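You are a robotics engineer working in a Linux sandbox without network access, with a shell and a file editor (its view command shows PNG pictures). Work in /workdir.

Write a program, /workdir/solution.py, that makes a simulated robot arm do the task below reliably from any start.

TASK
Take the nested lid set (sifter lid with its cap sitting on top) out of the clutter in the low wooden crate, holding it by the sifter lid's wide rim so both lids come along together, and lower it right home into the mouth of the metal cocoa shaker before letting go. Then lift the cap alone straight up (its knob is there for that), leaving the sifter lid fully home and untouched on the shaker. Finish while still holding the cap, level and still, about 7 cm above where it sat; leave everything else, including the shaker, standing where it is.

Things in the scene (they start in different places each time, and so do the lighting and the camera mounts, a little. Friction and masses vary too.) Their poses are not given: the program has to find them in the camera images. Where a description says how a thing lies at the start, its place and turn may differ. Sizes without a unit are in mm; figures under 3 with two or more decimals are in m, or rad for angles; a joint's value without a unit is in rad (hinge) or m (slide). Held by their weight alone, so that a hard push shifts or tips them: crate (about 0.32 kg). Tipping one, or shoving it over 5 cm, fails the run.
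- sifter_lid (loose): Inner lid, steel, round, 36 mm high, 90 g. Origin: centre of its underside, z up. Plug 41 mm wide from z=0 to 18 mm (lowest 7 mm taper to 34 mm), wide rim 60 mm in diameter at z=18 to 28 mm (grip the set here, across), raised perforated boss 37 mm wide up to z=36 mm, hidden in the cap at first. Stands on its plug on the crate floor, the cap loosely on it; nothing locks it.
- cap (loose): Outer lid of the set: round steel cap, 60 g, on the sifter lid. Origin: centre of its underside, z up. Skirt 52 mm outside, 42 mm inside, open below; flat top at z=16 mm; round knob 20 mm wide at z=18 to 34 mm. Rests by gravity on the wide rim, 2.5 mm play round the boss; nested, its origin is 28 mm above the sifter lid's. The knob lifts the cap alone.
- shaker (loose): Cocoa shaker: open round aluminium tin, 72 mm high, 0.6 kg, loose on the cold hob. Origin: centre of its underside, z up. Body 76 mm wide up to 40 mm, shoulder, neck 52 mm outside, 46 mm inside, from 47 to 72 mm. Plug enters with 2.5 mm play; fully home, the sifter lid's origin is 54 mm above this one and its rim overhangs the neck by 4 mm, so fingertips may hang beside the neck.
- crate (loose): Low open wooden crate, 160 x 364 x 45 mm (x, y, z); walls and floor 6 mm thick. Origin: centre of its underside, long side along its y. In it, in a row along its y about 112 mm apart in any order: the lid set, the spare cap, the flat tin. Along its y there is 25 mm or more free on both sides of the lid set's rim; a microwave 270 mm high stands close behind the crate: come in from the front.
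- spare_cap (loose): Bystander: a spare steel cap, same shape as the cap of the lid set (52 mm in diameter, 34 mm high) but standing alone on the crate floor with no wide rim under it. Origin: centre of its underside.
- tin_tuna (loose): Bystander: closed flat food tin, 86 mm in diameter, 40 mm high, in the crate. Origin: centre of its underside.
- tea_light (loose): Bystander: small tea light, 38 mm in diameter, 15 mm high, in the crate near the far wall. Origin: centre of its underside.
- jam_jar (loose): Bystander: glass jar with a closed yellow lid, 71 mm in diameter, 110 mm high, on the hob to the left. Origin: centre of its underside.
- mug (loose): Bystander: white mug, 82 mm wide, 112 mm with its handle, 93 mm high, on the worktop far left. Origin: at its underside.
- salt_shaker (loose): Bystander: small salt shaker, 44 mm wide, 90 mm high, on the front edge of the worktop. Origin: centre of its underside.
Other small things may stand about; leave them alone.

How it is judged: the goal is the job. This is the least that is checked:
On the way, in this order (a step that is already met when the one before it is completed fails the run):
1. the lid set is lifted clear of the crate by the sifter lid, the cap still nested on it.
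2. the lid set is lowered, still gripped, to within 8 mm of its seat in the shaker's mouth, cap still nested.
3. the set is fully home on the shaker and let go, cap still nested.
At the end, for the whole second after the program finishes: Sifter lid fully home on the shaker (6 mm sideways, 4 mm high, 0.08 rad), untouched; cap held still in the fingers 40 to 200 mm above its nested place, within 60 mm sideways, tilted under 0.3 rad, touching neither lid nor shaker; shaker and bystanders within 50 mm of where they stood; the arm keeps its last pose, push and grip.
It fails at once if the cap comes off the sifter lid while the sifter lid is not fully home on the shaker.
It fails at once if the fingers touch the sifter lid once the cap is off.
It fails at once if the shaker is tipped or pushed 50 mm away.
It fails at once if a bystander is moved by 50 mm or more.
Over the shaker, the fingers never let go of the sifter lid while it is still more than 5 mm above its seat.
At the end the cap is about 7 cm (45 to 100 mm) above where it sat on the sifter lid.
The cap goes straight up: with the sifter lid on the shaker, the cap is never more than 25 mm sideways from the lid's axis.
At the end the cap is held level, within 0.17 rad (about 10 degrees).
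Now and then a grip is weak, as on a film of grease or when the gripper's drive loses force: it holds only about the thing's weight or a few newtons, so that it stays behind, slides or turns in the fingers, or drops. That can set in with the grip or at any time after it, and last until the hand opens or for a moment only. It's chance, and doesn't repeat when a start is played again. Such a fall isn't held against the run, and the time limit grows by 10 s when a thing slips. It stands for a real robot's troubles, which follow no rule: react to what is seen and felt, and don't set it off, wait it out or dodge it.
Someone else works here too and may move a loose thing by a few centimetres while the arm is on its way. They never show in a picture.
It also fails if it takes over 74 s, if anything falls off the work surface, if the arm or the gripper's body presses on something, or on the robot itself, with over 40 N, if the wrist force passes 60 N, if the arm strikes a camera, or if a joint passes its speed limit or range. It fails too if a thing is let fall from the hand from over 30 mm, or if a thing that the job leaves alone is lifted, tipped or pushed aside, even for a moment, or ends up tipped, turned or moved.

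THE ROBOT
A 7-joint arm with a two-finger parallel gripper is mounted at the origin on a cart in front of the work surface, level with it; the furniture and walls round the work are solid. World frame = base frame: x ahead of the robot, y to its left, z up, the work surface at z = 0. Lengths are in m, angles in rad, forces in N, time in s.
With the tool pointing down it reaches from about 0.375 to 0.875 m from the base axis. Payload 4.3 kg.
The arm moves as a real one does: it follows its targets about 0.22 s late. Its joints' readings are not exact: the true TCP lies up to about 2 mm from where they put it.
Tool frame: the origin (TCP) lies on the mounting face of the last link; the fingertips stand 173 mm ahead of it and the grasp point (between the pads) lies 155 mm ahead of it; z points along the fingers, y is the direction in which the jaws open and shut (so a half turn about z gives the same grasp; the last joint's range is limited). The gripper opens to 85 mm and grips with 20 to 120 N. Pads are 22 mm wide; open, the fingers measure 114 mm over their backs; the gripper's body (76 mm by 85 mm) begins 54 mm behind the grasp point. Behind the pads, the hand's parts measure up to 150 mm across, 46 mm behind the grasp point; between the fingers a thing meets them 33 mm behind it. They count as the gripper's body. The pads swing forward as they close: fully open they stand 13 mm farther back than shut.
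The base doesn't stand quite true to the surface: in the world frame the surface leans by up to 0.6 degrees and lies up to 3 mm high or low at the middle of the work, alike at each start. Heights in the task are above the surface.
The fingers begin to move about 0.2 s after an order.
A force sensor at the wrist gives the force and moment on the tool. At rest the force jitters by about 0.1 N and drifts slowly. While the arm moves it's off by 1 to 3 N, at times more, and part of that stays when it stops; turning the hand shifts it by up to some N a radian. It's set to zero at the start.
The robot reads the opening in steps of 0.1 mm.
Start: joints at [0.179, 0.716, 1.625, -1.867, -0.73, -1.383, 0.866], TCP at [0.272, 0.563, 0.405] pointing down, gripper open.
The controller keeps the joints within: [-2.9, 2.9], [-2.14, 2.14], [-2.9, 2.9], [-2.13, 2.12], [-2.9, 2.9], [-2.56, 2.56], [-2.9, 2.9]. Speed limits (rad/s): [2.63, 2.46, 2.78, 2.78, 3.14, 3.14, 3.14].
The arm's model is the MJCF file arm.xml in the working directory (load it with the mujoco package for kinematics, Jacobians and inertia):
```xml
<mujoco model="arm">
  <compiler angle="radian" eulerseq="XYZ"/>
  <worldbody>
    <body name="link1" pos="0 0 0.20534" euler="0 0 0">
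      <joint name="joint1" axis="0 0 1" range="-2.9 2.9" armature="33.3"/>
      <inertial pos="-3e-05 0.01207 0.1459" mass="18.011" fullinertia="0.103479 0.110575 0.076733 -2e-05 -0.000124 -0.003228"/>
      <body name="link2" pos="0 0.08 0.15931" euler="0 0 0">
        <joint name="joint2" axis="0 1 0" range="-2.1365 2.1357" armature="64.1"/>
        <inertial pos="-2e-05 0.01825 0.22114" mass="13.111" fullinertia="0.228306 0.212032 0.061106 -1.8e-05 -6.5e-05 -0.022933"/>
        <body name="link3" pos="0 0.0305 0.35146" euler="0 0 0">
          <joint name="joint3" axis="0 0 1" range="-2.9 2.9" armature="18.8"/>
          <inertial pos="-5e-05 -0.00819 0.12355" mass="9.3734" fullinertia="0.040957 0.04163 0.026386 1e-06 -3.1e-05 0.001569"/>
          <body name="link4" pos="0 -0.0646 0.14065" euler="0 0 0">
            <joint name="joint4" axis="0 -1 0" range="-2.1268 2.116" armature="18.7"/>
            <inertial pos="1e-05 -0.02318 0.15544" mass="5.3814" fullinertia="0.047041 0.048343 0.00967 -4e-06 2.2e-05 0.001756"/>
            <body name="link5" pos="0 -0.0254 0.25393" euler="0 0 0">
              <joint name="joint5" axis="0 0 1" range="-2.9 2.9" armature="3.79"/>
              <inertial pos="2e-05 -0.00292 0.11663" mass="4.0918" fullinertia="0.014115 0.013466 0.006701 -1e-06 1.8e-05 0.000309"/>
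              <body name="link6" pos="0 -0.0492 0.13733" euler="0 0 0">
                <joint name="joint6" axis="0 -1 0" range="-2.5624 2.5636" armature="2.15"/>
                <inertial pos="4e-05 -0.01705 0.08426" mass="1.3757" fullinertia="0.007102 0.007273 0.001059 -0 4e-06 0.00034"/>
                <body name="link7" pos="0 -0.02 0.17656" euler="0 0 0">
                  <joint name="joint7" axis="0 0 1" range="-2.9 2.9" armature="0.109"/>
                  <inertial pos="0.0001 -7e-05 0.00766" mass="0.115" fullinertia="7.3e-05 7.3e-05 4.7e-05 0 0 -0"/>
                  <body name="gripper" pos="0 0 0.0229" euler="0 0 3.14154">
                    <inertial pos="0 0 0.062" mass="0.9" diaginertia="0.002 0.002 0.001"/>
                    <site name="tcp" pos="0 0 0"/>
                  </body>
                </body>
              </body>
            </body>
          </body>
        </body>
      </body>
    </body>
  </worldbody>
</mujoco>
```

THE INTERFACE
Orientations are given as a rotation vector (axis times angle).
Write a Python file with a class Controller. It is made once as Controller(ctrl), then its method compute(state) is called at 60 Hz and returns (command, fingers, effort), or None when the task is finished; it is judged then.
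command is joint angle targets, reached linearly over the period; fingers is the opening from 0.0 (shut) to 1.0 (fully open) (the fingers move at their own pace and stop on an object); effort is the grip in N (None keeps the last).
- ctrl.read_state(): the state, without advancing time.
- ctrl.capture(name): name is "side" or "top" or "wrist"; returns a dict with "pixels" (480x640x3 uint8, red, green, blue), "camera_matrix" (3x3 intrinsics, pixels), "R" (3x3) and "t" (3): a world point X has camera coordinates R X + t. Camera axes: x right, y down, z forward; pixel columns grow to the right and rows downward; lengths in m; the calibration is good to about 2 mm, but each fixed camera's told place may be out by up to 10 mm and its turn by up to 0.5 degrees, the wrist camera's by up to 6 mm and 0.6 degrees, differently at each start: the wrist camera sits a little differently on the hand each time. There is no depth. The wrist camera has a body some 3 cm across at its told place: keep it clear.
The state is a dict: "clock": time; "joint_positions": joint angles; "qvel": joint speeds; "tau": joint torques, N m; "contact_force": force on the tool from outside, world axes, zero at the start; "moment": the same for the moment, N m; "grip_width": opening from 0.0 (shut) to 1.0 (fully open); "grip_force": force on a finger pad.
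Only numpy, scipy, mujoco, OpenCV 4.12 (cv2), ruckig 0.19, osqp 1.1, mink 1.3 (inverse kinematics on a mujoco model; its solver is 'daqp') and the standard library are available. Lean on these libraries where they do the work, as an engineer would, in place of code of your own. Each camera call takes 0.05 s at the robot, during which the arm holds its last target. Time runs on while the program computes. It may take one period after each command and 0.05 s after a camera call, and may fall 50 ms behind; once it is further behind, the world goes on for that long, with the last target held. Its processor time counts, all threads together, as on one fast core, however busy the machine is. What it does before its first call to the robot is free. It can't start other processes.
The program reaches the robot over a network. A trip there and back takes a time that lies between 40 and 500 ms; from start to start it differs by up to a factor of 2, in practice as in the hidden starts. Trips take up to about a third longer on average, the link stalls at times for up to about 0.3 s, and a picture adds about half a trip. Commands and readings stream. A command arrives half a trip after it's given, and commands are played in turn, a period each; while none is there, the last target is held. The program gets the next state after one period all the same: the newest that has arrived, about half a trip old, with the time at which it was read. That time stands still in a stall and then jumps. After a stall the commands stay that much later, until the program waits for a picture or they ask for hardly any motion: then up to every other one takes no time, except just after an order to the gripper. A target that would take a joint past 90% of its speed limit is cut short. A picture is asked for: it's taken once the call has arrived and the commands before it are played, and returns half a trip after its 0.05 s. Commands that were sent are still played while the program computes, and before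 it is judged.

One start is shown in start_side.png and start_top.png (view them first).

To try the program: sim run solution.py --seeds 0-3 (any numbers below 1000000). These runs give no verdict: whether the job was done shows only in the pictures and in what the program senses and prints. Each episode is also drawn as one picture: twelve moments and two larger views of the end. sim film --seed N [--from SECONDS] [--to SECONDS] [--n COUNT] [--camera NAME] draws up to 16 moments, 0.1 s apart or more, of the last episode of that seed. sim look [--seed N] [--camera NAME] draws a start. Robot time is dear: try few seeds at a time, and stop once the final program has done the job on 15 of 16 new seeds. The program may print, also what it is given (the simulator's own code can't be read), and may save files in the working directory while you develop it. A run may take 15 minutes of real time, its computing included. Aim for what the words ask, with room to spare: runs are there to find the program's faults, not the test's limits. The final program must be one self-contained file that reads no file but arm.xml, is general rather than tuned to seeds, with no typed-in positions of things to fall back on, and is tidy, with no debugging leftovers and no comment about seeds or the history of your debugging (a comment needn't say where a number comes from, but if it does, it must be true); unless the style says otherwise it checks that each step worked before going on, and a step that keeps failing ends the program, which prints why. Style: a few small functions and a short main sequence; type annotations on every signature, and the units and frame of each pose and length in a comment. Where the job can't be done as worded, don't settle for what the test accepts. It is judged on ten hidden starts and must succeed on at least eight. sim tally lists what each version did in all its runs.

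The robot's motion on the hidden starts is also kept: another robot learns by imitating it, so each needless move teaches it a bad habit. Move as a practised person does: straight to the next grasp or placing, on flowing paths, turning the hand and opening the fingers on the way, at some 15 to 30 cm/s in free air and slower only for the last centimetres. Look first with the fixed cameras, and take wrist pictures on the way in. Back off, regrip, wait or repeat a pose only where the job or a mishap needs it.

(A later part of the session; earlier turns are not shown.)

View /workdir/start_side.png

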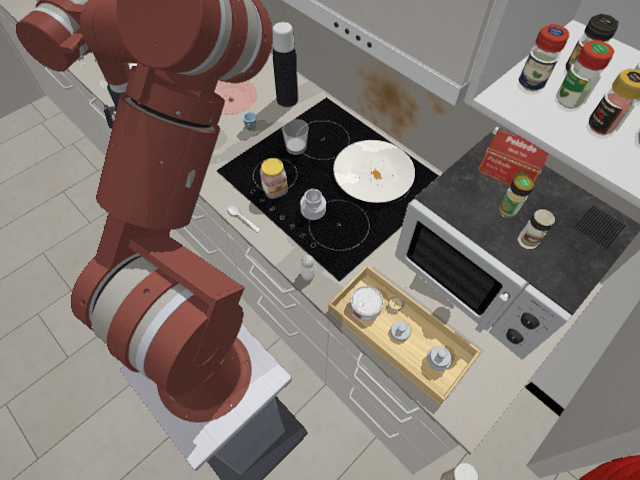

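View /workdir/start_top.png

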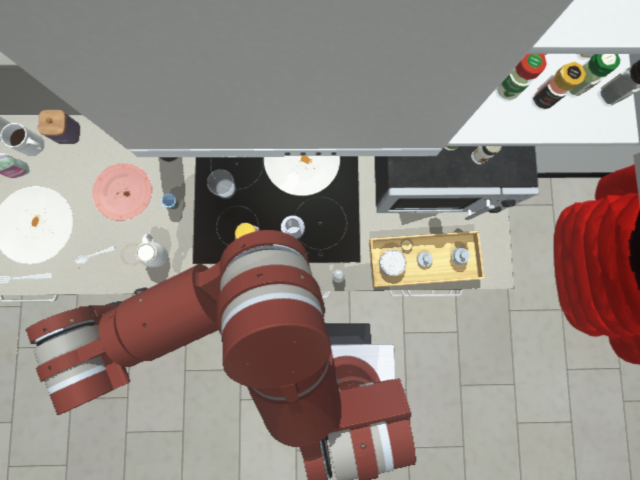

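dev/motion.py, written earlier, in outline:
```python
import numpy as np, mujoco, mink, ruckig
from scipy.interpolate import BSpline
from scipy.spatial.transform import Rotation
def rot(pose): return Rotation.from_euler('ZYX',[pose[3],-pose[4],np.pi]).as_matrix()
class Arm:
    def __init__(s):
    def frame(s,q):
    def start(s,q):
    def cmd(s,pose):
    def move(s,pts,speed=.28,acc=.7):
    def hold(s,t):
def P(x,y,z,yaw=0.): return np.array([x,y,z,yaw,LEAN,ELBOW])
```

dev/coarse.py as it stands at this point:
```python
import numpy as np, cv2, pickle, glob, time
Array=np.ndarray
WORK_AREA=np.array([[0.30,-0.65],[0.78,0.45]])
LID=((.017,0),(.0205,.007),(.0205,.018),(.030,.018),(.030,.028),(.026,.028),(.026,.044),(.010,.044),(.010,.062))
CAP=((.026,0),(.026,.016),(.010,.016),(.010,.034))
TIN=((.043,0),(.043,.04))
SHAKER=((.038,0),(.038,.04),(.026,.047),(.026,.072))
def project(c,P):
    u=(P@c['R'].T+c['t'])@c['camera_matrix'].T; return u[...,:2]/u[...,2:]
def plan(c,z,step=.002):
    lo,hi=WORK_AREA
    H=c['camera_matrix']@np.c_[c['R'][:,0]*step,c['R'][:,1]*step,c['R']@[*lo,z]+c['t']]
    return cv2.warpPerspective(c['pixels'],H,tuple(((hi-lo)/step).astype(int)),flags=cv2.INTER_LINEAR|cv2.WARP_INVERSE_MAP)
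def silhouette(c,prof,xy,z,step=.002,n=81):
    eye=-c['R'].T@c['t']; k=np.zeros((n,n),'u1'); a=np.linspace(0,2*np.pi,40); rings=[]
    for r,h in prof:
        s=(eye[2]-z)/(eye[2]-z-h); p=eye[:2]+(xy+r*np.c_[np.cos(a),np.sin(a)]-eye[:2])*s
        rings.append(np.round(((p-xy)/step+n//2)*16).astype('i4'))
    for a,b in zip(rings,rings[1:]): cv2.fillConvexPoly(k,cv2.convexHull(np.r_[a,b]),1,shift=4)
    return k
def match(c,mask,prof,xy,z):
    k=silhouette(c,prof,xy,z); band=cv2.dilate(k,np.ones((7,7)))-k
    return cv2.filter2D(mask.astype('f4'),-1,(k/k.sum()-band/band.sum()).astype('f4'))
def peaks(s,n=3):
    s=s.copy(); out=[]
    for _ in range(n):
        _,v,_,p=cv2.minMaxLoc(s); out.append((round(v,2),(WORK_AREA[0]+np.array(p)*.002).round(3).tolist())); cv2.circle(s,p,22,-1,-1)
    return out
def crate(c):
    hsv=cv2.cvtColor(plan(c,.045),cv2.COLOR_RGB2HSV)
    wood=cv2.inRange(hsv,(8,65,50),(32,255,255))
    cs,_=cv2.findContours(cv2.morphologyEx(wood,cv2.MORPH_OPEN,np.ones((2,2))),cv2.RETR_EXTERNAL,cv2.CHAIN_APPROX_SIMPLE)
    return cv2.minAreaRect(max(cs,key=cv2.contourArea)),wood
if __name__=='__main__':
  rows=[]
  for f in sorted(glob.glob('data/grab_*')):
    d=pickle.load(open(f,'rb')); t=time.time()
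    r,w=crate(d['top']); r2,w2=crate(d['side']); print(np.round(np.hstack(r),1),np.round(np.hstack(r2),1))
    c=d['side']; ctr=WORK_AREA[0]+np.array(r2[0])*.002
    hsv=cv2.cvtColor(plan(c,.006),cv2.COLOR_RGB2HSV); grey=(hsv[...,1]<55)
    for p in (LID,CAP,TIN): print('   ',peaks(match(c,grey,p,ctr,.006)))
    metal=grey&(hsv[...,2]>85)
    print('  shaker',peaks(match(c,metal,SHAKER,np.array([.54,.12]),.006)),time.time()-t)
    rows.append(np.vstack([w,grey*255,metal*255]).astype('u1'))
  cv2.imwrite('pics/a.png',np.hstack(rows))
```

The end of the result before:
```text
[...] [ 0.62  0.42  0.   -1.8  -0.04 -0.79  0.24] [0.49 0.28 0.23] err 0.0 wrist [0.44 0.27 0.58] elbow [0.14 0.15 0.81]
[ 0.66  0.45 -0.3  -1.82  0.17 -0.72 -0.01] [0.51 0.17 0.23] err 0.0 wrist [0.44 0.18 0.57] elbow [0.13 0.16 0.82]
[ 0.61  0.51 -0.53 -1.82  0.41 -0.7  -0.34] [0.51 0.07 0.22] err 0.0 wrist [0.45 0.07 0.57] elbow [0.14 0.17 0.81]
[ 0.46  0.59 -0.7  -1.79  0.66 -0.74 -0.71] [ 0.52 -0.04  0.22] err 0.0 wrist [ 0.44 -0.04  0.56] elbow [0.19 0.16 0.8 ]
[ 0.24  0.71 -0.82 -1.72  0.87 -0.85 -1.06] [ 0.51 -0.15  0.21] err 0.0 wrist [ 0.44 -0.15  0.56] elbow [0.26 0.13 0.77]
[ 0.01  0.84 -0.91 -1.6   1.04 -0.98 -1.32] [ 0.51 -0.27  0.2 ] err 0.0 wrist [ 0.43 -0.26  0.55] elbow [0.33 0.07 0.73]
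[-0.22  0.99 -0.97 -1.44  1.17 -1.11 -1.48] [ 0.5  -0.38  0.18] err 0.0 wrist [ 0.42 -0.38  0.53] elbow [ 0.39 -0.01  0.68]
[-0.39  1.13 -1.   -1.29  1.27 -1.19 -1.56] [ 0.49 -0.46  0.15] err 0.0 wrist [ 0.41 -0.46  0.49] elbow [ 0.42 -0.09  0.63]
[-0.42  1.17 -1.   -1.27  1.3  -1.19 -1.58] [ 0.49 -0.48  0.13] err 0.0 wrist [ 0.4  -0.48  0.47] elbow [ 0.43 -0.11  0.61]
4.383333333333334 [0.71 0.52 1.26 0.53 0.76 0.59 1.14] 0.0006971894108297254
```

```bash
cd /workdir; (sed '/^if __name__/,$d' dev/coarse.py; sed '/^if __name__/,$d' dev/motion.py; cat <<'E'
class Controller:
    def __init__(s,ctrl): s.c=ctrl; s.a=Arm(); s.log={'pics':[],'st':[]}; s.g=s.run()
    def pic(s,n,tag):
        p=s.c.capture(n); s.log['pics'].append((tag,p,s.c.read_state())); return p
    def run(s):
        a=s.a; a.start(s.st['joint_positions']); c=s.pic('side','side'); s.pic('wrist','start')
        r2,_=crate(c); ctr=WORK_AREA[0]+np.array(r2[0])*.002; yaw=np.radians((r2[2]+45)%90-45)
        hsv=cv2.cvtColor(plan(c,.006),cv2.COLOR_RGB2HSV); grey=(hsv[...,1]<55)
        lid=peaks(match(c,grey,LID,ctr,.006))[0][1]; sh=peaks(match(c,grey&(hsv[...,2]>85),SHAKER,np.array([.54,.12]),.006))[0][1]
        print(lid,sh,yaw); s.log['coarse']=lid,sh,yaw
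        a.open=73/85
        yield from a.move(way(a,lid,yaw),.32); s.pic('wrist','lid moving'); yield from a.hold(.8); s.pic('wrist','lid still')
        yield from a.move([P(*lid,.095,yaw)]); yield from a.hold(.8); s.pic('wrist','lid low')
        yield from a.move([P(*lid,.14,yaw),P(sh[0]-.055,sh[1]-.03,.135,0)]); s.pic('wrist','sh moving'); yield from a.hold(.8); s.pic('wrist','sh still')
        a.open=56/85
        yield from a.move([P(*sh,.125,0)]); yield from a.hold(.8); s.pic('wrist','sh above')
    def compute(s,st):
        s.st=st; c=next(s.g,None); s.log['st'].append((st,c))
        if c is None: pickle.dump(s.log,open('data/look_%d.pkl'%time.time_ns(),'wb'))
        return c
E
) > dev/look.py; time sim run dev/look.py --seeds 0-2
cat > dev/show.py <<'E'
import pickle,glob,cv2,numpy as np,sys
rows=[]
for f in sorted(glob.glob('data/look_*')):
    d=pickle.load(open(f,'rb')); rows.append(np.hstack([p['pixels'] for t,p,s in d['pics'] if t in sys.argv[1:]]))
cv2.imwrite('pics/a.png',np.vstack(rows)[...,::-1])
E
python dev/show.py 'lid moving' 'lid low' 'sh moving'
```

View /workdir/pics/a.png

```text
seed 0: ran (14.48 s)
  peaks (forces smoothed over 0.04 s; joint_speed as a share of its limit): {'wrist_N': 0.94, 'joint_speed': 0.43}
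  printed:
    [0.436, -0.436] [0.58, 0.214] -0.010308963421642227
seed 1: ran (12.63 s)
  peaks (forces smoothed over 0.04 s; joint_speed as a share of its limit): {'wrist_N': 0.94, 'joint_speed': 0.43}
  printed:
    [0.448, -0.264] [0.608, 0.016] -0.12435497552070499
seed 2: ran (12.18 s)
  peaks (forces smoothed over 0.04 s; joint_speed as a share of its limit): {'wrist_N': 0.94, 'joint_speed': 0.44}
  printed:
    [0.436, -0.142] [0.504, 0.098] -0.07677201000815023
seed 0 drawn, picture: /workdir/pics/film_9_0.png
seed 1 drawn, picture: /workdir/pics/film_9_1.png
seed 2 drawn, picture: /workdir/pics/film_9_2.png
3 run

real	1m17.653s
user	0m0.036s
sys	0m0.012s
```

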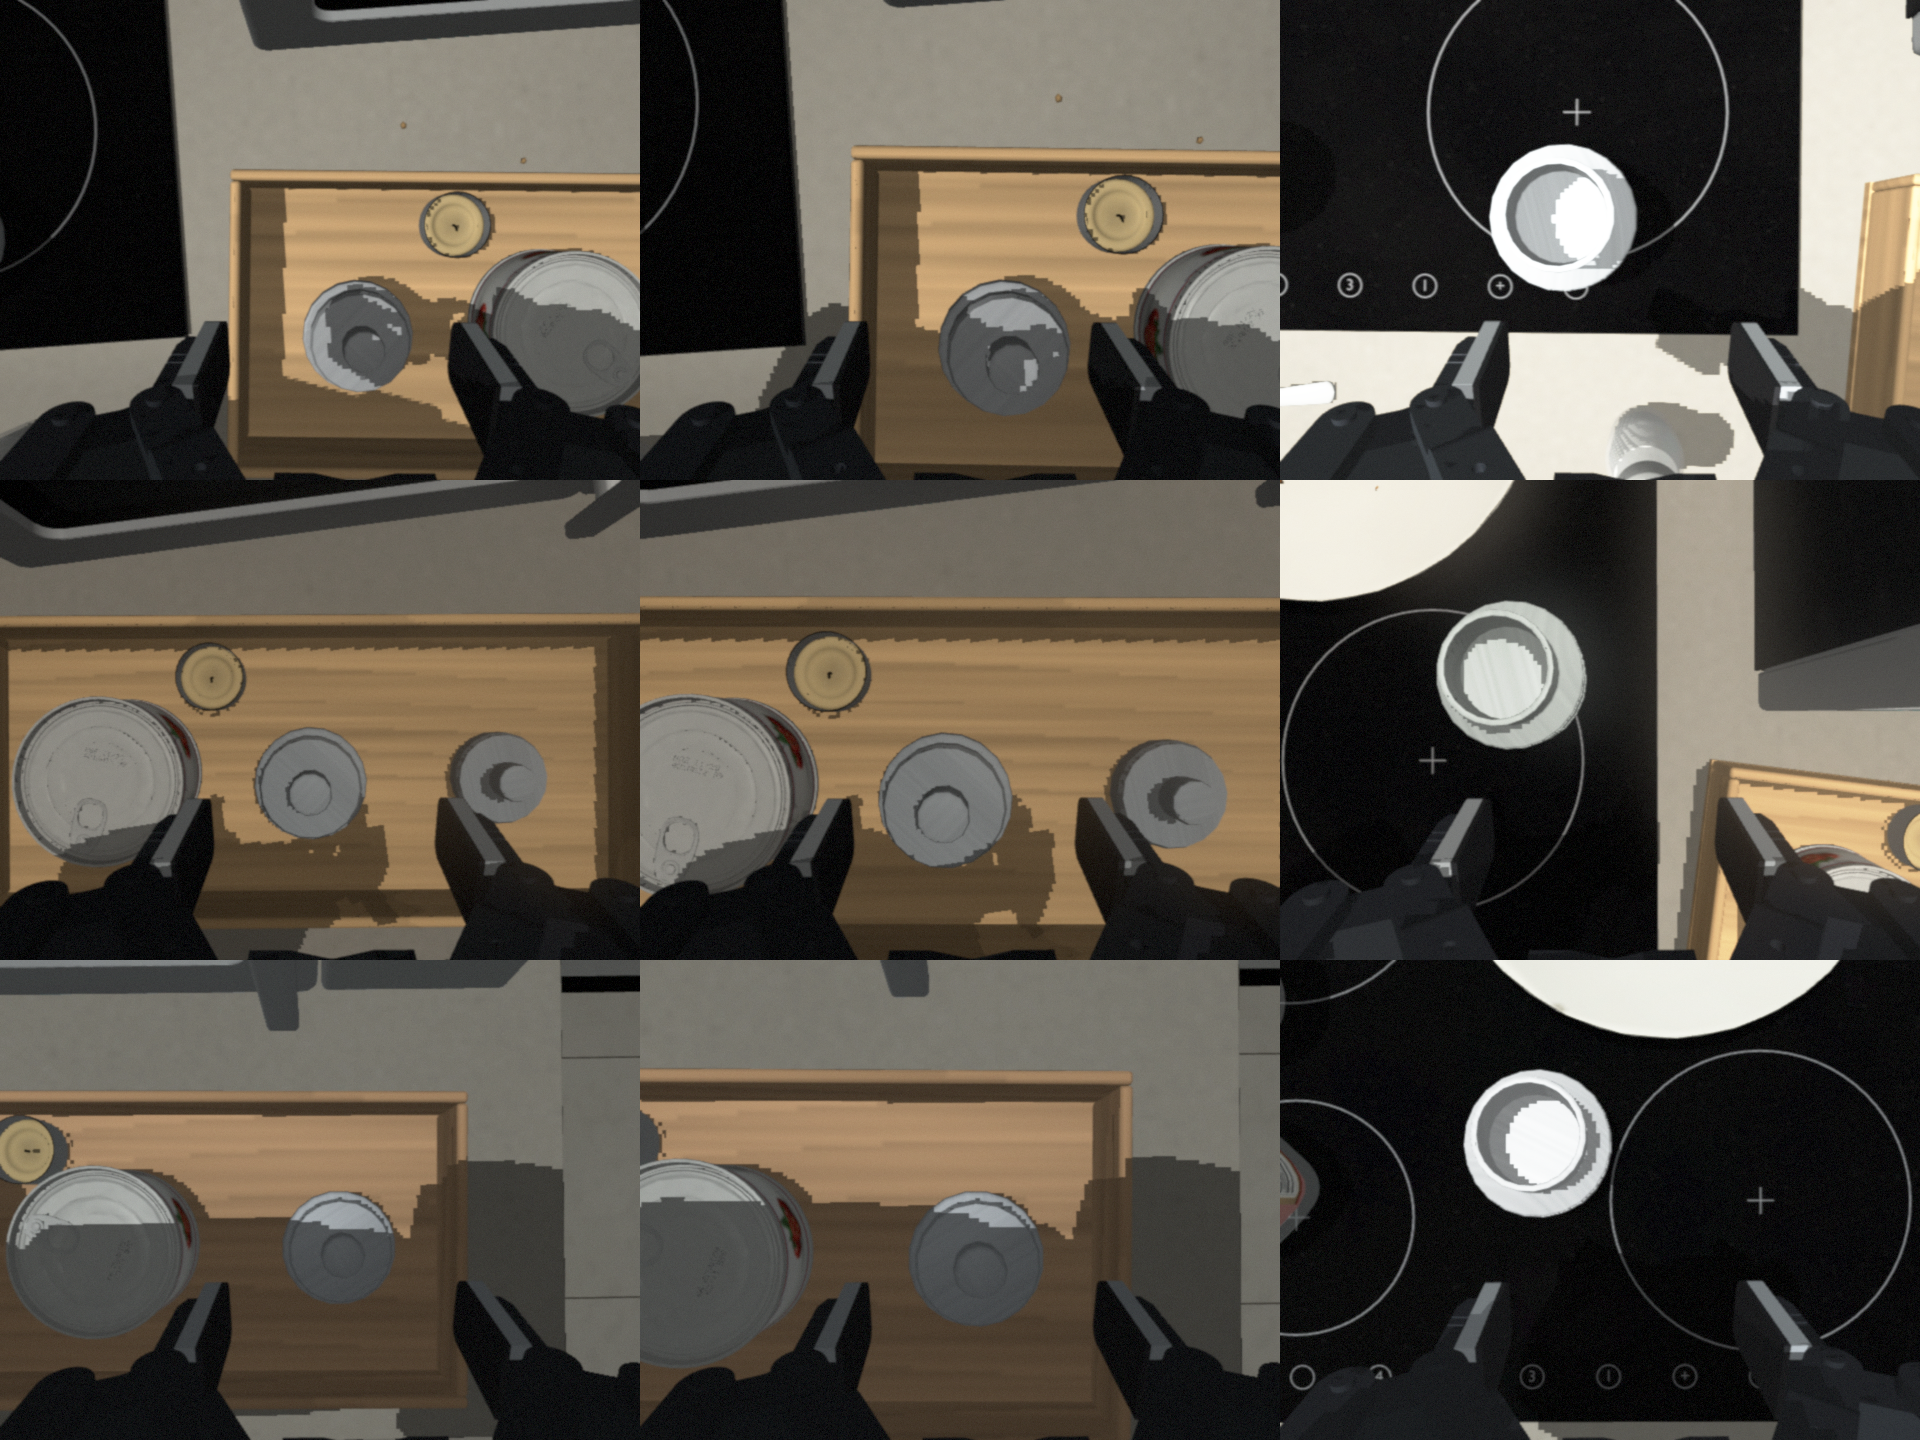

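```bash
cd /workdir; cat > dev/an.py <<'E'
import pickle,glob,cv2,numpy as np,sys
sys.path.insert(0,'dev'); from motion import *
np.set_printoptions(precision=4,suppress=True,linewidth=200)
a=Arm()
for f in sorted(glob.glob('data/look_*')):
    d=pickle.load(open(f,'rb'))
    for t,p,s in d['pics'][1:]:
        T=a.frame(s['joint_positions']); eye=-p['R'].T@p['t']; print(t,s['clock'],T[:3,:3].T@(eye-T[:3,3]),s['contact_force'],s['grip_width']*85)
    st=d['st']
    for i in range(0,len(st)-1,22):
        s,c=st[i]; print(s['clock'],(a.frame(s['joint_positions'])[:3,3]-a.frame(c[0])[:3,3])*1000,s['contact_force'].round(2),round(s['grip_width']*85,1))
    break
ims=[]
for f in sorted(glob.glob('data/grab_*')):
    d=pickle.load(open(f,'rb')); p=d['wrist']; T=a.frame(d['state']['joint_positions'])
    im=cv2.resize((255*(p['pixels']/255.)**.6).astype('u1'),None,fx=2,fy=2,interpolation=cv2.INTER_CUBIC)
    for sg in(1,-1):
        P=np.array([[.011,sg*.0425,.1225],[.011,sg*.0425,.16],[-.011,sg*.0425,.16],[-.011,sg*.0425,.1225]])@T[:3,:3].T+T[:3,3]
        u=(P@p['R'].T+p['t'])@p['camera_matrix'].T; cv2.polylines(im,[(u[:,:2]/u[:,2:]*2+.5).round().astype('i4')],1,(255,0,0))
    ims.append(im[560:960,200:1150])
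cv2.imwrite('pics/a.png',np.vstack([np.hstack(ims[i:i+2]) for i in(0,2,4)])[...,::-1])
E
python dev/an.py
```

View /workdir/pics/a.png

```text
start 0.3417 [ 0.0759 -0.0065  0.0315] [-0.0631 -0.0256  0.0117] 85.03981264637004
lid moving 4.1167 [ 0.0777 -0.0087  0.0269] [-2.1469 -1.6341 -0.1758] 72.97658079625292
lid still 5.0583 [ 0.0759 -0.0065  0.0315] [-1.6447 -0.9195  0.0016] 72.97658079625292
lid low 6.625 [ 0.0759 -0.0065  0.0315] [-1.707  -1.2439  0.0242] 72.97658079625292
sh moving 8.1583 [ 0.0751 -0.0018  0.0311] [-1.7399 -0.7537  0.1243] 72.97658079625292
sh still 9.0917 [ 0.0759 -0.0065  0.0315] [-1.6128 -1.2881 -0.0912] 72.97658079625292
sh above 10.8583 [ 0.0757 -0.0064  0.0314] [-1.7693 -1.0606  0.0622] 56.016393442622956
0.0 [0.0875 0.0787 0.0001] [0. 0. 0.] 85.0
0.7167 [-20.7337  13.7814   1.2283] [-0.05  0.17  0.1 ] 73.2
1.0833 [-52.1464  42.292    0.4565] [-0.13 -0.66 -0.29] 73.0
1.45 [-44.1076  55.0824   3.1152] [-0.17 -0.01 -1.03] 73.0
1.8083 [-30.6389  66.8723   3.9926] [ 0.05 -0.09 -0.94] 73.0
2.1833 [-13.3493  73.2669   7.7543] [-0.19  0.96 -0.03] 73.0
2.55 [ 5.7951 81.1719 10.9118] [-1.55 -0.99  0.77] 73.0
2.9083 [19.9745 86.2725 12.1321] [-2.05 -0.28 -0.66] 73.0
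3.2833 [30.6653 85.9564 21.2181] [-1.29 -1.07 -0.84] 73.0
3.65 [23.5796 55.1712 46.7568] [-1.63 -2.2   0.28] 73.0
4.1417 [ 2.6346 -0.4348  4.5918] [-2.21 -1.42 -0.35] 73.0
4.5167 [1.0157 0.8694 1.6306] [-1.93 -0.87  0.4 ] 73.0
4.8833 [ 0.0656 -0.0104  0.0604] [-1.61 -1.05  0.1 ] 73.0
5.3917 [ 0.1554  0.0745 18.1816] [-1.99 -0.78  0.16] 73.0
5.7583 [-0.6703 -0.2718  4.9524] [-1.52 -1.41 -0.08] 73.0
6.1167 [-0.2208 -0.2034 -0.416 ] [-1.94 -0.93 -0.06] 73.0
6.4917 [ 0.1396 -0.0591  0.1076] [-1.76 -1.16  0.  ] 73.0
7.0 [ -1.2999 -18.843  -21.4681] [-1.3  -1.38 -0.35] 73.0
7.3667 [ -3.9979 -78.1079 -10.7992] [-2.32 -1.48  0.35] 73.0
7.7333 [ -3.6142 -63.5715   0.2433] [-2.   -0.97 -0.76] 73.0
8.2417 [-2.1088 -2.4297  0.589 ] [-1.82 -0.71 -0.13] 73.0
8.6083 [-0.267  -1.15    0.0121] [-1.64 -1.26 -0.32] 73.0
9.1167 [-0.0575 -0.0556  0.0088] [-1.59 -1.08  0.1 ] 73.0
9.4833 [-25.266  -14.2116   4.8067] [-2.31 -1.07 -0.32] 57.0
9.85 [-18.5219 -10.5687   3.3316] [-0.93 -0.66 -0.21] 56.0
10.2167 [-1.1979  0.5018  0.5819] [-1.41 -0.98  0.09] 56.0
10.5833 [-0.5665  0.2695  0.2511] [-1.61 -1.28 -0.12] 56.0
```

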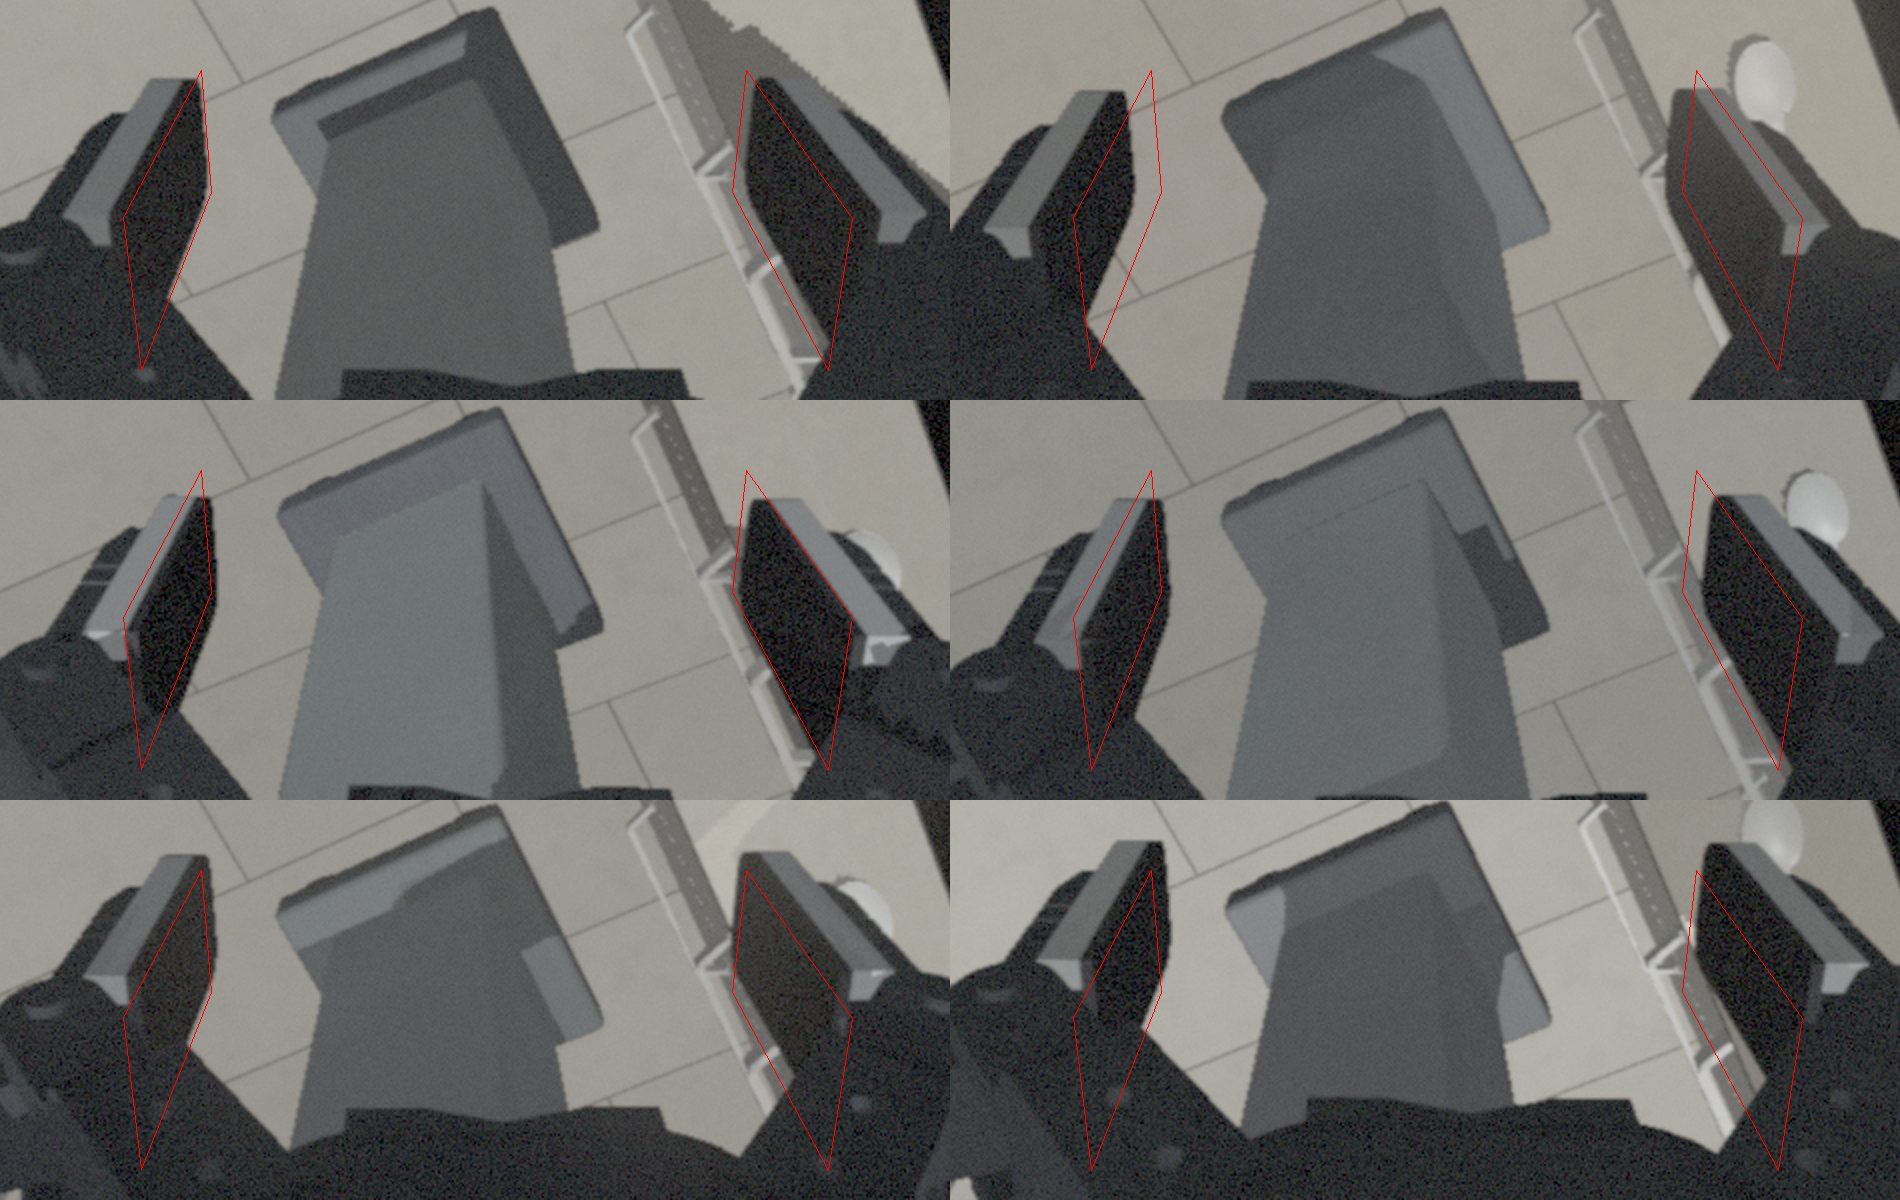

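```bash
cd /workdir; cat > dev/vision.py <<'E'
from dataclasses import dataclass
from typing import Callable
import cv2, numpy as np
from scipy.optimize import least_squares
Array=np.ndarray
RIM = ((0.030, 0.018), (0.030, 0.028))
CAP = ((0.026, 0.0), (0.026, 0.016), (0.010, 0.034))
SHAKER = ((0.038, 0.0), (0.038, 0.040), (0.026, 0.072), (0.023, 0.072))
NEST = 0.028
LID_SET = RIM + tuple((r, h + NEST) for r, h in CAP[1:])

@dataclass
class View:
    pixels: Array
    K: Array
    pose: Array
    def project(self, points):
        rays = (points - self.pose[:3, 3]) @ self.pose[:3, :3] @ self.K.T
        return rays[..., :2] / rays[..., 2:]
    def plan(self, corner, size, step):
        K_R = self.K @ self.pose[:3, :3].T
        H = np.c_[K_R[:, :2] * step, K_R @ (corner - self.pose[:3, 3])]
        return cv2.warpPerspective(self.pixels, H, size, flags=cv2.INTER_LINEAR | cv2.WARP_INVERSE_MAP, borderMode=cv2.BORDER_REPLICATE)

def mkview(p):
    pose=np.eye(4); pose[:3,:3]=p['R'].T; pose[:3,3]=-p['R'].T@p['t']; return View(p['pixels'],p['camera_matrix'],pose)

def tones(rgb):
    rgb = rgb.astype(np.float32) + 20
    return rgb.mean(axis=-1), 2 * np.log(rgb[..., 0] / rgb[..., 2])

def find_edges(view, at, normals, reach):
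    offsets = np.arange(-reach - 1, reach + 1.01, 0.5)
    along = normals[:, ::-1] * [1, -1]
    grid = (at[:, None, None] + offsets[None, :, None, None] * normals[:, None, None] + np.arange(-2, 3)[None, None, :, None] * along[:, None, None]).astype(np.float32)
    strips = cv2.remap(view.pixels, grid.reshape(len(at), -1, 2), None, cv2.INTER_LINEAR, borderMode=cv2.BORDER_REPLICATE)
    light, warmth = tones(strips.reshape(*grid.shape[:3], 3).mean(axis=2))
    light /= light.mean(axis=1, keepdims=True)
    step = np.hypot(light[:, 4:] - light[:, :-4], warmth[:, 4:] - warmth[:, :-4])
    offsets = offsets[2:-2]
    step = cv2.GaussianBlur(step, (5, 1), 1.0)
    peak = np.pad((step[:, 1:-1] >= step[:, :-2]) & (step[:, 1:-1] >= step[:, 2:]), ((0, 0), (1, 1)))
    best = np.argmax(peak * step * np.exp(-(offsets / reach) ** 2), axis=1).clip(1, len(offsets) - 2)
    a, b, c = (step[np.arange(len(at)), best + k] for k in (-1, 0, 1))
    shift = offsets[best] + (0.25 * (a - c) / np.minimum(a - 2 * b + c, -1e-6)).clip(-.25,.25)
    return at + shift[:, None] * normals, peak.any(axis=1) & (b > 0.05)

def fit_edges(view, model, start, spread, reaches=(6, 3, 2), dbg=None):
    """model(params)->(points, tangents, visible)"""
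    params = start
    for reach in reaches:
        points, tangents, seen = model(params)
        at = view.project(points)
        normals = (view.project(points + 1e-4 * tangents) - at)[:, ::-1] * [1, -1]
        normals /= np.linalg.norm(normals, axis=1, keepdims=True)
        edges, found = find_edges(view, at, normals, reach)
        found &= seen
        def misfit(p):
            return np.r_[((view.project(model(p)[0]) - edges) * normals).sum(axis=1) * found, (p - start) / spread]
        result = least_squares(misfit, params, x_scale=spread, loss='arctan', f_scale=reach / 2.5, max_nfev=8)
        params = result.x
    good = found & (abs(result.fun[:len(at)]) < 0.8)
    if dbg is not None: dbg.append((view.project(model(params)[0])[seen], good[seen]))
    return params, good.sum() / seen.sum()

ANG = np.linspace(0, 2 * np.pi, 60, endpoint=False)
RING = np.c_[np.cos(ANG), np.sin(ANG), 0 * ANG]
TANG = np.c_[-np.sin(ANG), np.cos(ANG), 0 * ANG]
def rings(shape):
    return np.concatenate([r * RING + [0, 0, h] for r, h in shape])
def visible(points, shape, eye):
    seen = np.ones(len(points), bool)
    for r, h in shape:
        crossing = points + (eye - points) * (h - points[:, 2:]) / (eye[2] - points[:, 2:])
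        seen &= (points[:, 2] >= h) | (np.hypot(*crossing[:, :2].T) > r)
    return seen

def search(view, shape, guess, radius=0.06, step=0.001):
    n = round((radius + shape[0][0]) / step) + 2
    votes = 0
    for r, h in shape:
        light, warmth = tones(cv2.GaussianBlur(view.plan(guess + [-n * step, -n * step, h], (2 * n + 1,) * 2, step), (0, 0), 0.7))
        slopes = [(cv2.Sobel(c, -1, 1, 0) + 1j * cv2.Sobel(c, -1, 0, 1)) / 8 for c in (np.log(light), warmth)]
        field = sum(s * s for s in slopes) / (sum(abs(s) ** 2 for s in slopes) + 0.03 ** 2)
        m = round(r / step) + 3
        z = np.arange(-m, m + 1)[None] + 1j * np.arange(-m, m + 1)[:, None]
        ring = np.exp(-(abs(z) - r / step) ** 2 / 2); kernel = ring / ring.sum() * np.exp(2j * np.angle(z))
        votes = votes + sum(cv2.filter2D(part(field).astype(np.float32), -1, part(kernel), borderType=cv2.BORDER_CONSTANT) for part in (np.real, np.imag))
    _,v,_,p=cv2.minMaxLoc(votes)
    cv2.circle(votes,p,10,-1,-1)
    return guess + np.r_[(np.array(p) - n) * step, 0], (round(v,2),round(float(votes.max()),2))

def locate(view, shape, guess, dbg=None):
    start, v = search(view, shape[1:], guess)
    body = rings(shape); tangents = np.tile(TANG, (len(shape), 1)); seen = visible(body, shape, view.pose[:3, 3] - start)
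    body, tangents, seen = body[seen], tangents[seen], seen[seen]
    return *fit_edges(view, lambda p: (body + p, tangents, seen), start, np.full(3, 0.01), dbg=dbg), v

def pad_edges():
    pts, tan = [], []
    for s in (1, -1):
        y = s * 0.0425
        for a, b, n in (((0.008, y, 0.160), (-0.008, y, 0.160), 12), ((-0.011, y, 0.157), (-0.011, y, 0.137), 12), ((0.011, y + s * 0.001, 0.160), (0.011, y + s * 0.006, 0.160), 5)):
            pts.append(np.linspace(a, b, n)); tan.append(np.tile(np.subtract(b, a) / np.linalg.norm(np.subtract(b, a)), (n, 1)))
    return np.concatenate(pts), np.concatenate(tan)

def calibrate(view, dbg=None):
    """view in tool frame"""
    pts, tan = pad_edges()
    light = np.log(tones(cv2.GaussianBlur(view.pixels, (0, 0), 1.5))[0])
    slope = np.dstack([cv2.Sobel(light, -1, 1, 0), cv2.Sobel(light, -1, 0, 1)]) / 8
    axis = np.arange(-0.008, 0.0081, 0.001)
    shifts = np.stack(np.meshgrid(axis, axis, axis[::2]), -1).reshape(-1, 3)
    normals = (view.project(pts + 1e-4 * tan) - view.project(pts))[:, ::-1] * [1, -1]
    normals /= np.linalg.norm(normals, axis=1, keepdims=True)
    at = view.project(pts + shifts[:, None]).astype(np.float32)
    score = abs((cv2.remap(slope, at, None, cv2.INTER_LINEAR) * normals).sum(axis=2)).sum(axis=1)
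    return fit_edges(view, lambda p: (pts + p, tan, np.ones(len(pts), bool)), shifts[score.argmax()], np.full(3, 0.01), (3, 2), dbg)

def draw(view,dbg,size=260,f=2):
    pts=np.concatenate([d[0] for d in dbg]); c=pts.mean(0).astype(int); x0,y0=np.clip(c-size//2,0,[640-size,480-size])
    im=cv2.resize((255*(view.pixels[y0:y0+size,x0:x0+size]/255.)**.7).astype('u1'),None,fx=f,fy=f,interpolation=cv2.INTER_CUBIC)
    for p,g in dbg:
        for a,b in zip(p,g): cv2.circle(im,tuple((((a-[x0,y0]+.5)*f-.5)*16).astype(int)),16,(0,255,0) if b else (255,0,0),-1,shift=4)
    return im
if __name__=='__main__':
    import pickle,glob,sys,time
    sys.path.insert(0,'dev'); from motion import Arm
    np.set_printoptions(precision=1,suppress=True,linewidth=200); a=Arm(); cv2.setNumThreads(0)
    for f in sorted(glob.glob('data/grab_*')):
        d=pickle.load(open(f,'rb')); v=mkview(d['wrist']); v.pose=np.linalg.inv(a.frame(d['state']['joint_positions']))@v.pose
        t=time.time(); s,q=calibrate(v); print(s*1000,q,time.time()-t)
    rows=[]
    for f in sorted(glob.glob('data/look_*')):
        d=pickle.load(open(f,'rb')); _,p,st=d['pics'][1]; v=mkview(p); v.pose=np.linalg.inv(a.frame(st['joint_positions']))@v.pose
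        dbg=[]; s,q=calibrate(v,dbg); fix=np.eye(4); fix[:3,3]=-v.pose[:3,:3].T@s; row=[cv2.resize(draw(v,dbg,340,2),(440,440))]
        lid,sh,_=d['coarse']; print(lid,sh,s*1000)
        for tag,p,st in d['pics'][2:]:
            v=mkview(p); v.pose=v.pose@fix; dbg=[]; t=time.time()
            r=locate(v,*((LID_SET,np.r_[lid,.006]) if 'lid' in tag else (SHAKER,np.r_[sh,.004])),dbg); print('  ',tag,r[0]*1000,round(r[1],2),r[2],round(time.time()-t,3))
            if tag in('lid moving','lid low','sh moving'): row.append(draw(v,dbg,220))
        rows.append(np.hstack(row))
    cv2.imwrite('pics/a.png',np.vstack(rows)[...,::-1])
E
OMP_NUM_THREADS=1 python dev/vision.py
```

View /workdir/pics/a.png

```text
[ 3.9 -0.4 -4.7] 0.6206896551724138 0.05196714401245117
[-0.3 -3.7 -1.4] 0.7758620689655172 0.03496265411376953
[-2.6  1.   0.2] 0.8103448275862069 0.0364532470703125
[-0.9  2.1 -2. ] 0.6379310344827587 0.03674745559692383
[3.  0.4 4.4] 0.7586206896551724 0.03574395179748535
[5.9 1.6 2.3] 0.7586206896551724 0.03519392013549805
[0.436, -0.142] [0.504, 0.098] [-2.6  1.   0.2]
   lid moving [ 423.9 -155.6   -1.8] 0.47 (2.08, 1.05) 0.094
   lid still [ 424.1 -155.4   -1.2] 0.5 (2.03, 1.07) 0.091
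   lid low [ 424.  -155.6   -1.3] 0.6 (2.02, 1.07) 0.089
   sh moving [492.9  85.9   0.5] 0.61 (1.91, 1.15) 0.097
   sh still [492.8  85.6   0.3] 0.72 (1.92, 1.13) 0.097
   sh above [492.5  85.8   0.9] 0.66 (2.24, 1.07) 0.097
[0.448, -0.264] [0.608, 0.016] [-0.3 -3.7 -1.4]
   lid moving [ 449.1 -256.3    1.5] 0.62 (2.27, 1.01) 0.087
   lid still [ 449.2 -256.4   -0.1] 0.65 (2.24, 1.0) 0.088
   lid low [ 449.2 -256.6   -0.3] 0.62 (2.2, 1.02) 0.089
   sh moving [606.1  27.4   1.6] 0.72 (2.42, 1.32) 0.098
   sh still [605.8  27.    2.3] 0.61 (2.35, 1.32) 0.102
   sh above [606.1  26.8   2.7] 0.67 (2.14, 1.11) 0.1
[0.436, -0.436] [0.58, 0.214] [-0.8  2.1 -2. ]
   lid moving [ 446.6 -436.     3.4] 0.77 (1.97, 0.6) 0.084
   lid still [ 446.6 -436.1    3.3] 0.75 (1.96, 0.67) 0.086
   lid low [ 446.5 -436.5    3.2] 0.66 (1.97, 0.64) 0.091
   sh moving [586.9 211.3   0.4] 0.6 (2.25, 1.37) 0.098
   sh still [586.9 211.2   0.2] 0.65 (2.14, 1.32) 0.1
   sh above [587.3 210.9   0.4] 0.67 (2.01, 1.01) 0.098
```

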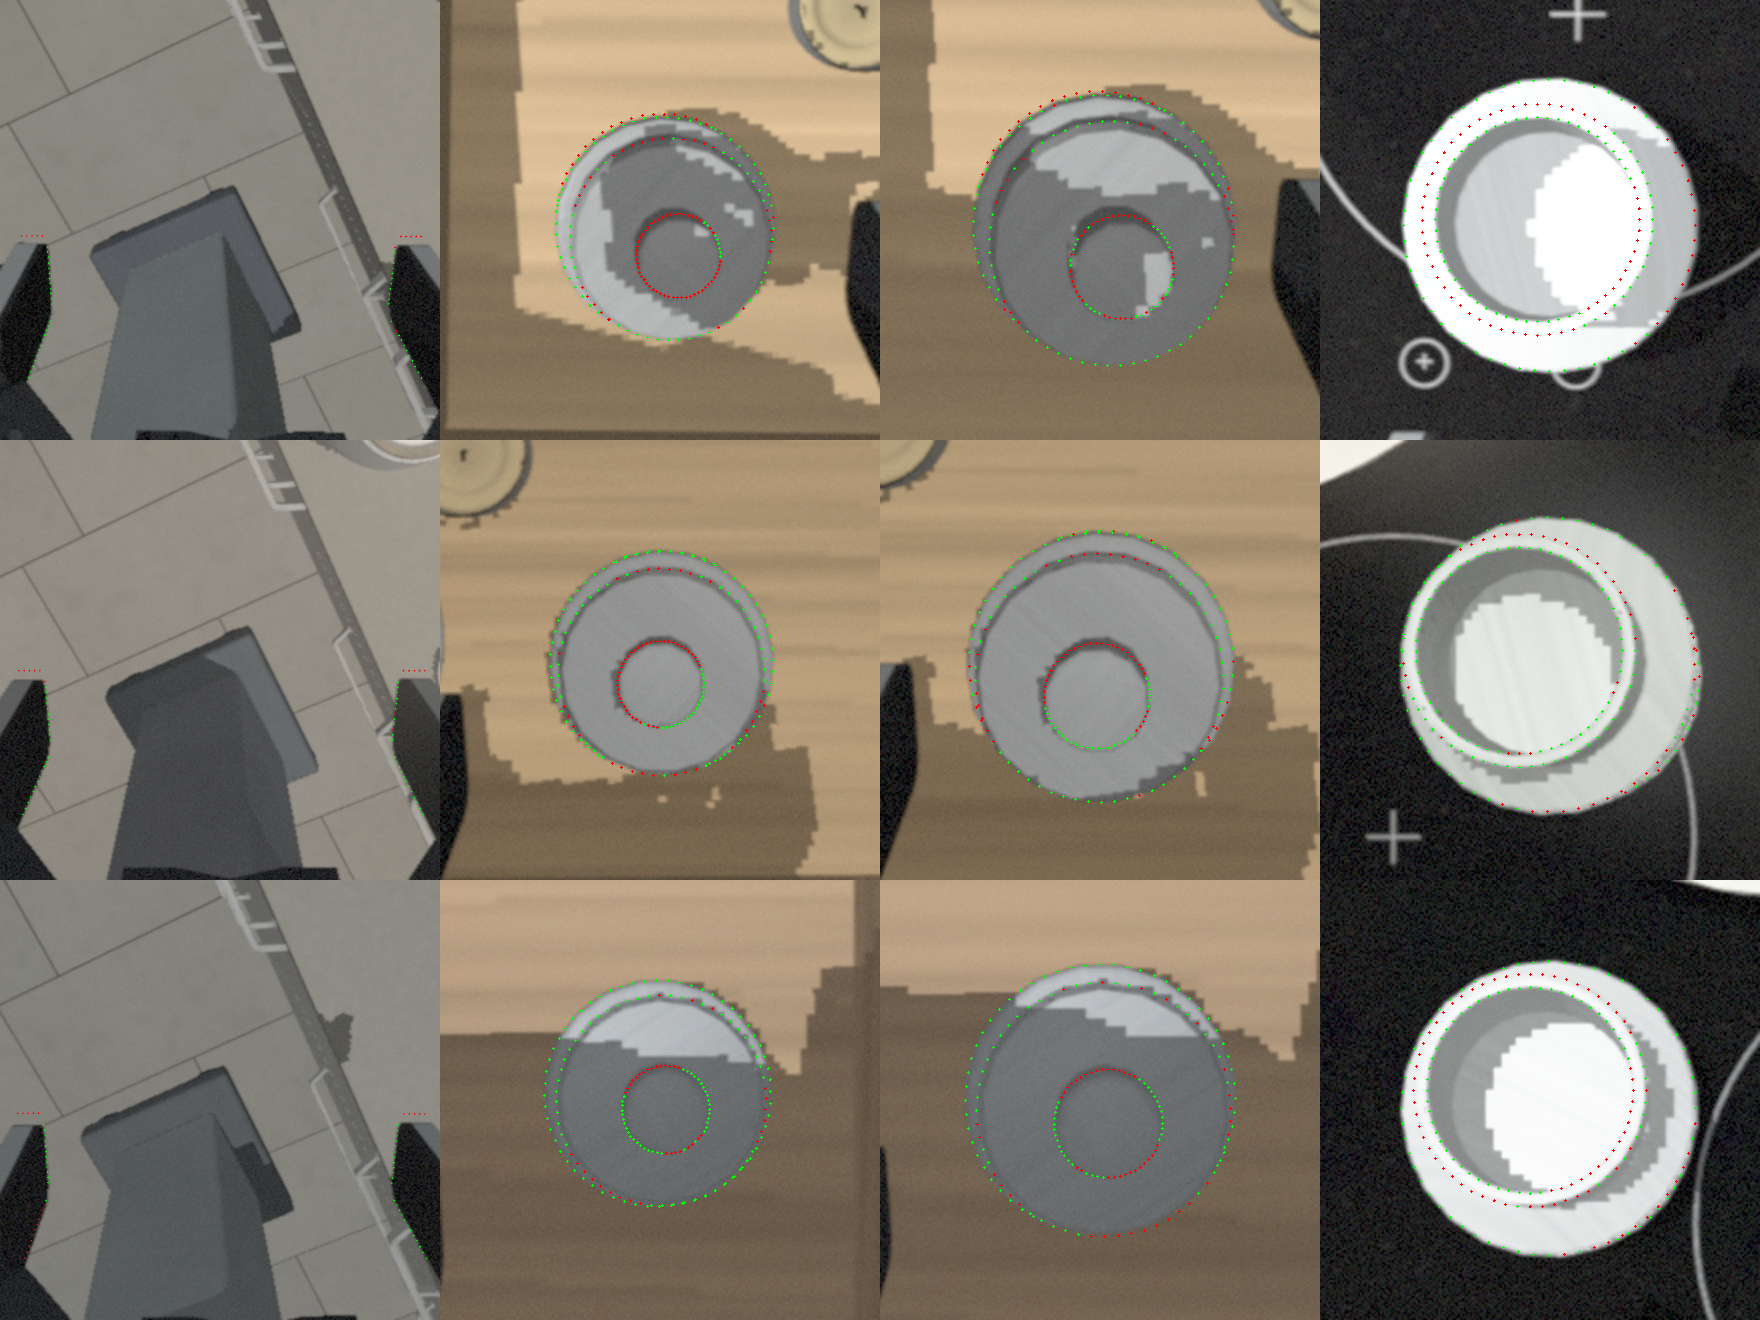

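```bash
cd /workdir; cat > dev/z.py <<'E'
import pickle,glob,cv2,numpy as np
ims=[]
for f,c in zip(sorted(glob.glob('data/look_*')),[(365,347),(306,320),(336,298)]):
    d=pickle.load(open(f,'rb')); p=[p for t,p,s in d['pics'] if t=='lid low'][0]['pixels']
    ims.append(cv2.resize(cv2.normalize(p[c[1]-78:c[1]+78,c[0]-78:c[0]+78],None,0,255,cv2.NORM_MINMAX),None,fx=4,fy=4,interpolation=cv2.INTER_CUBIC))
cv2.imwrite('pics/a.png',np.hstack(ims)[...,::-1])
E
python dev/z.py
```

View /workdir/pics/a.png

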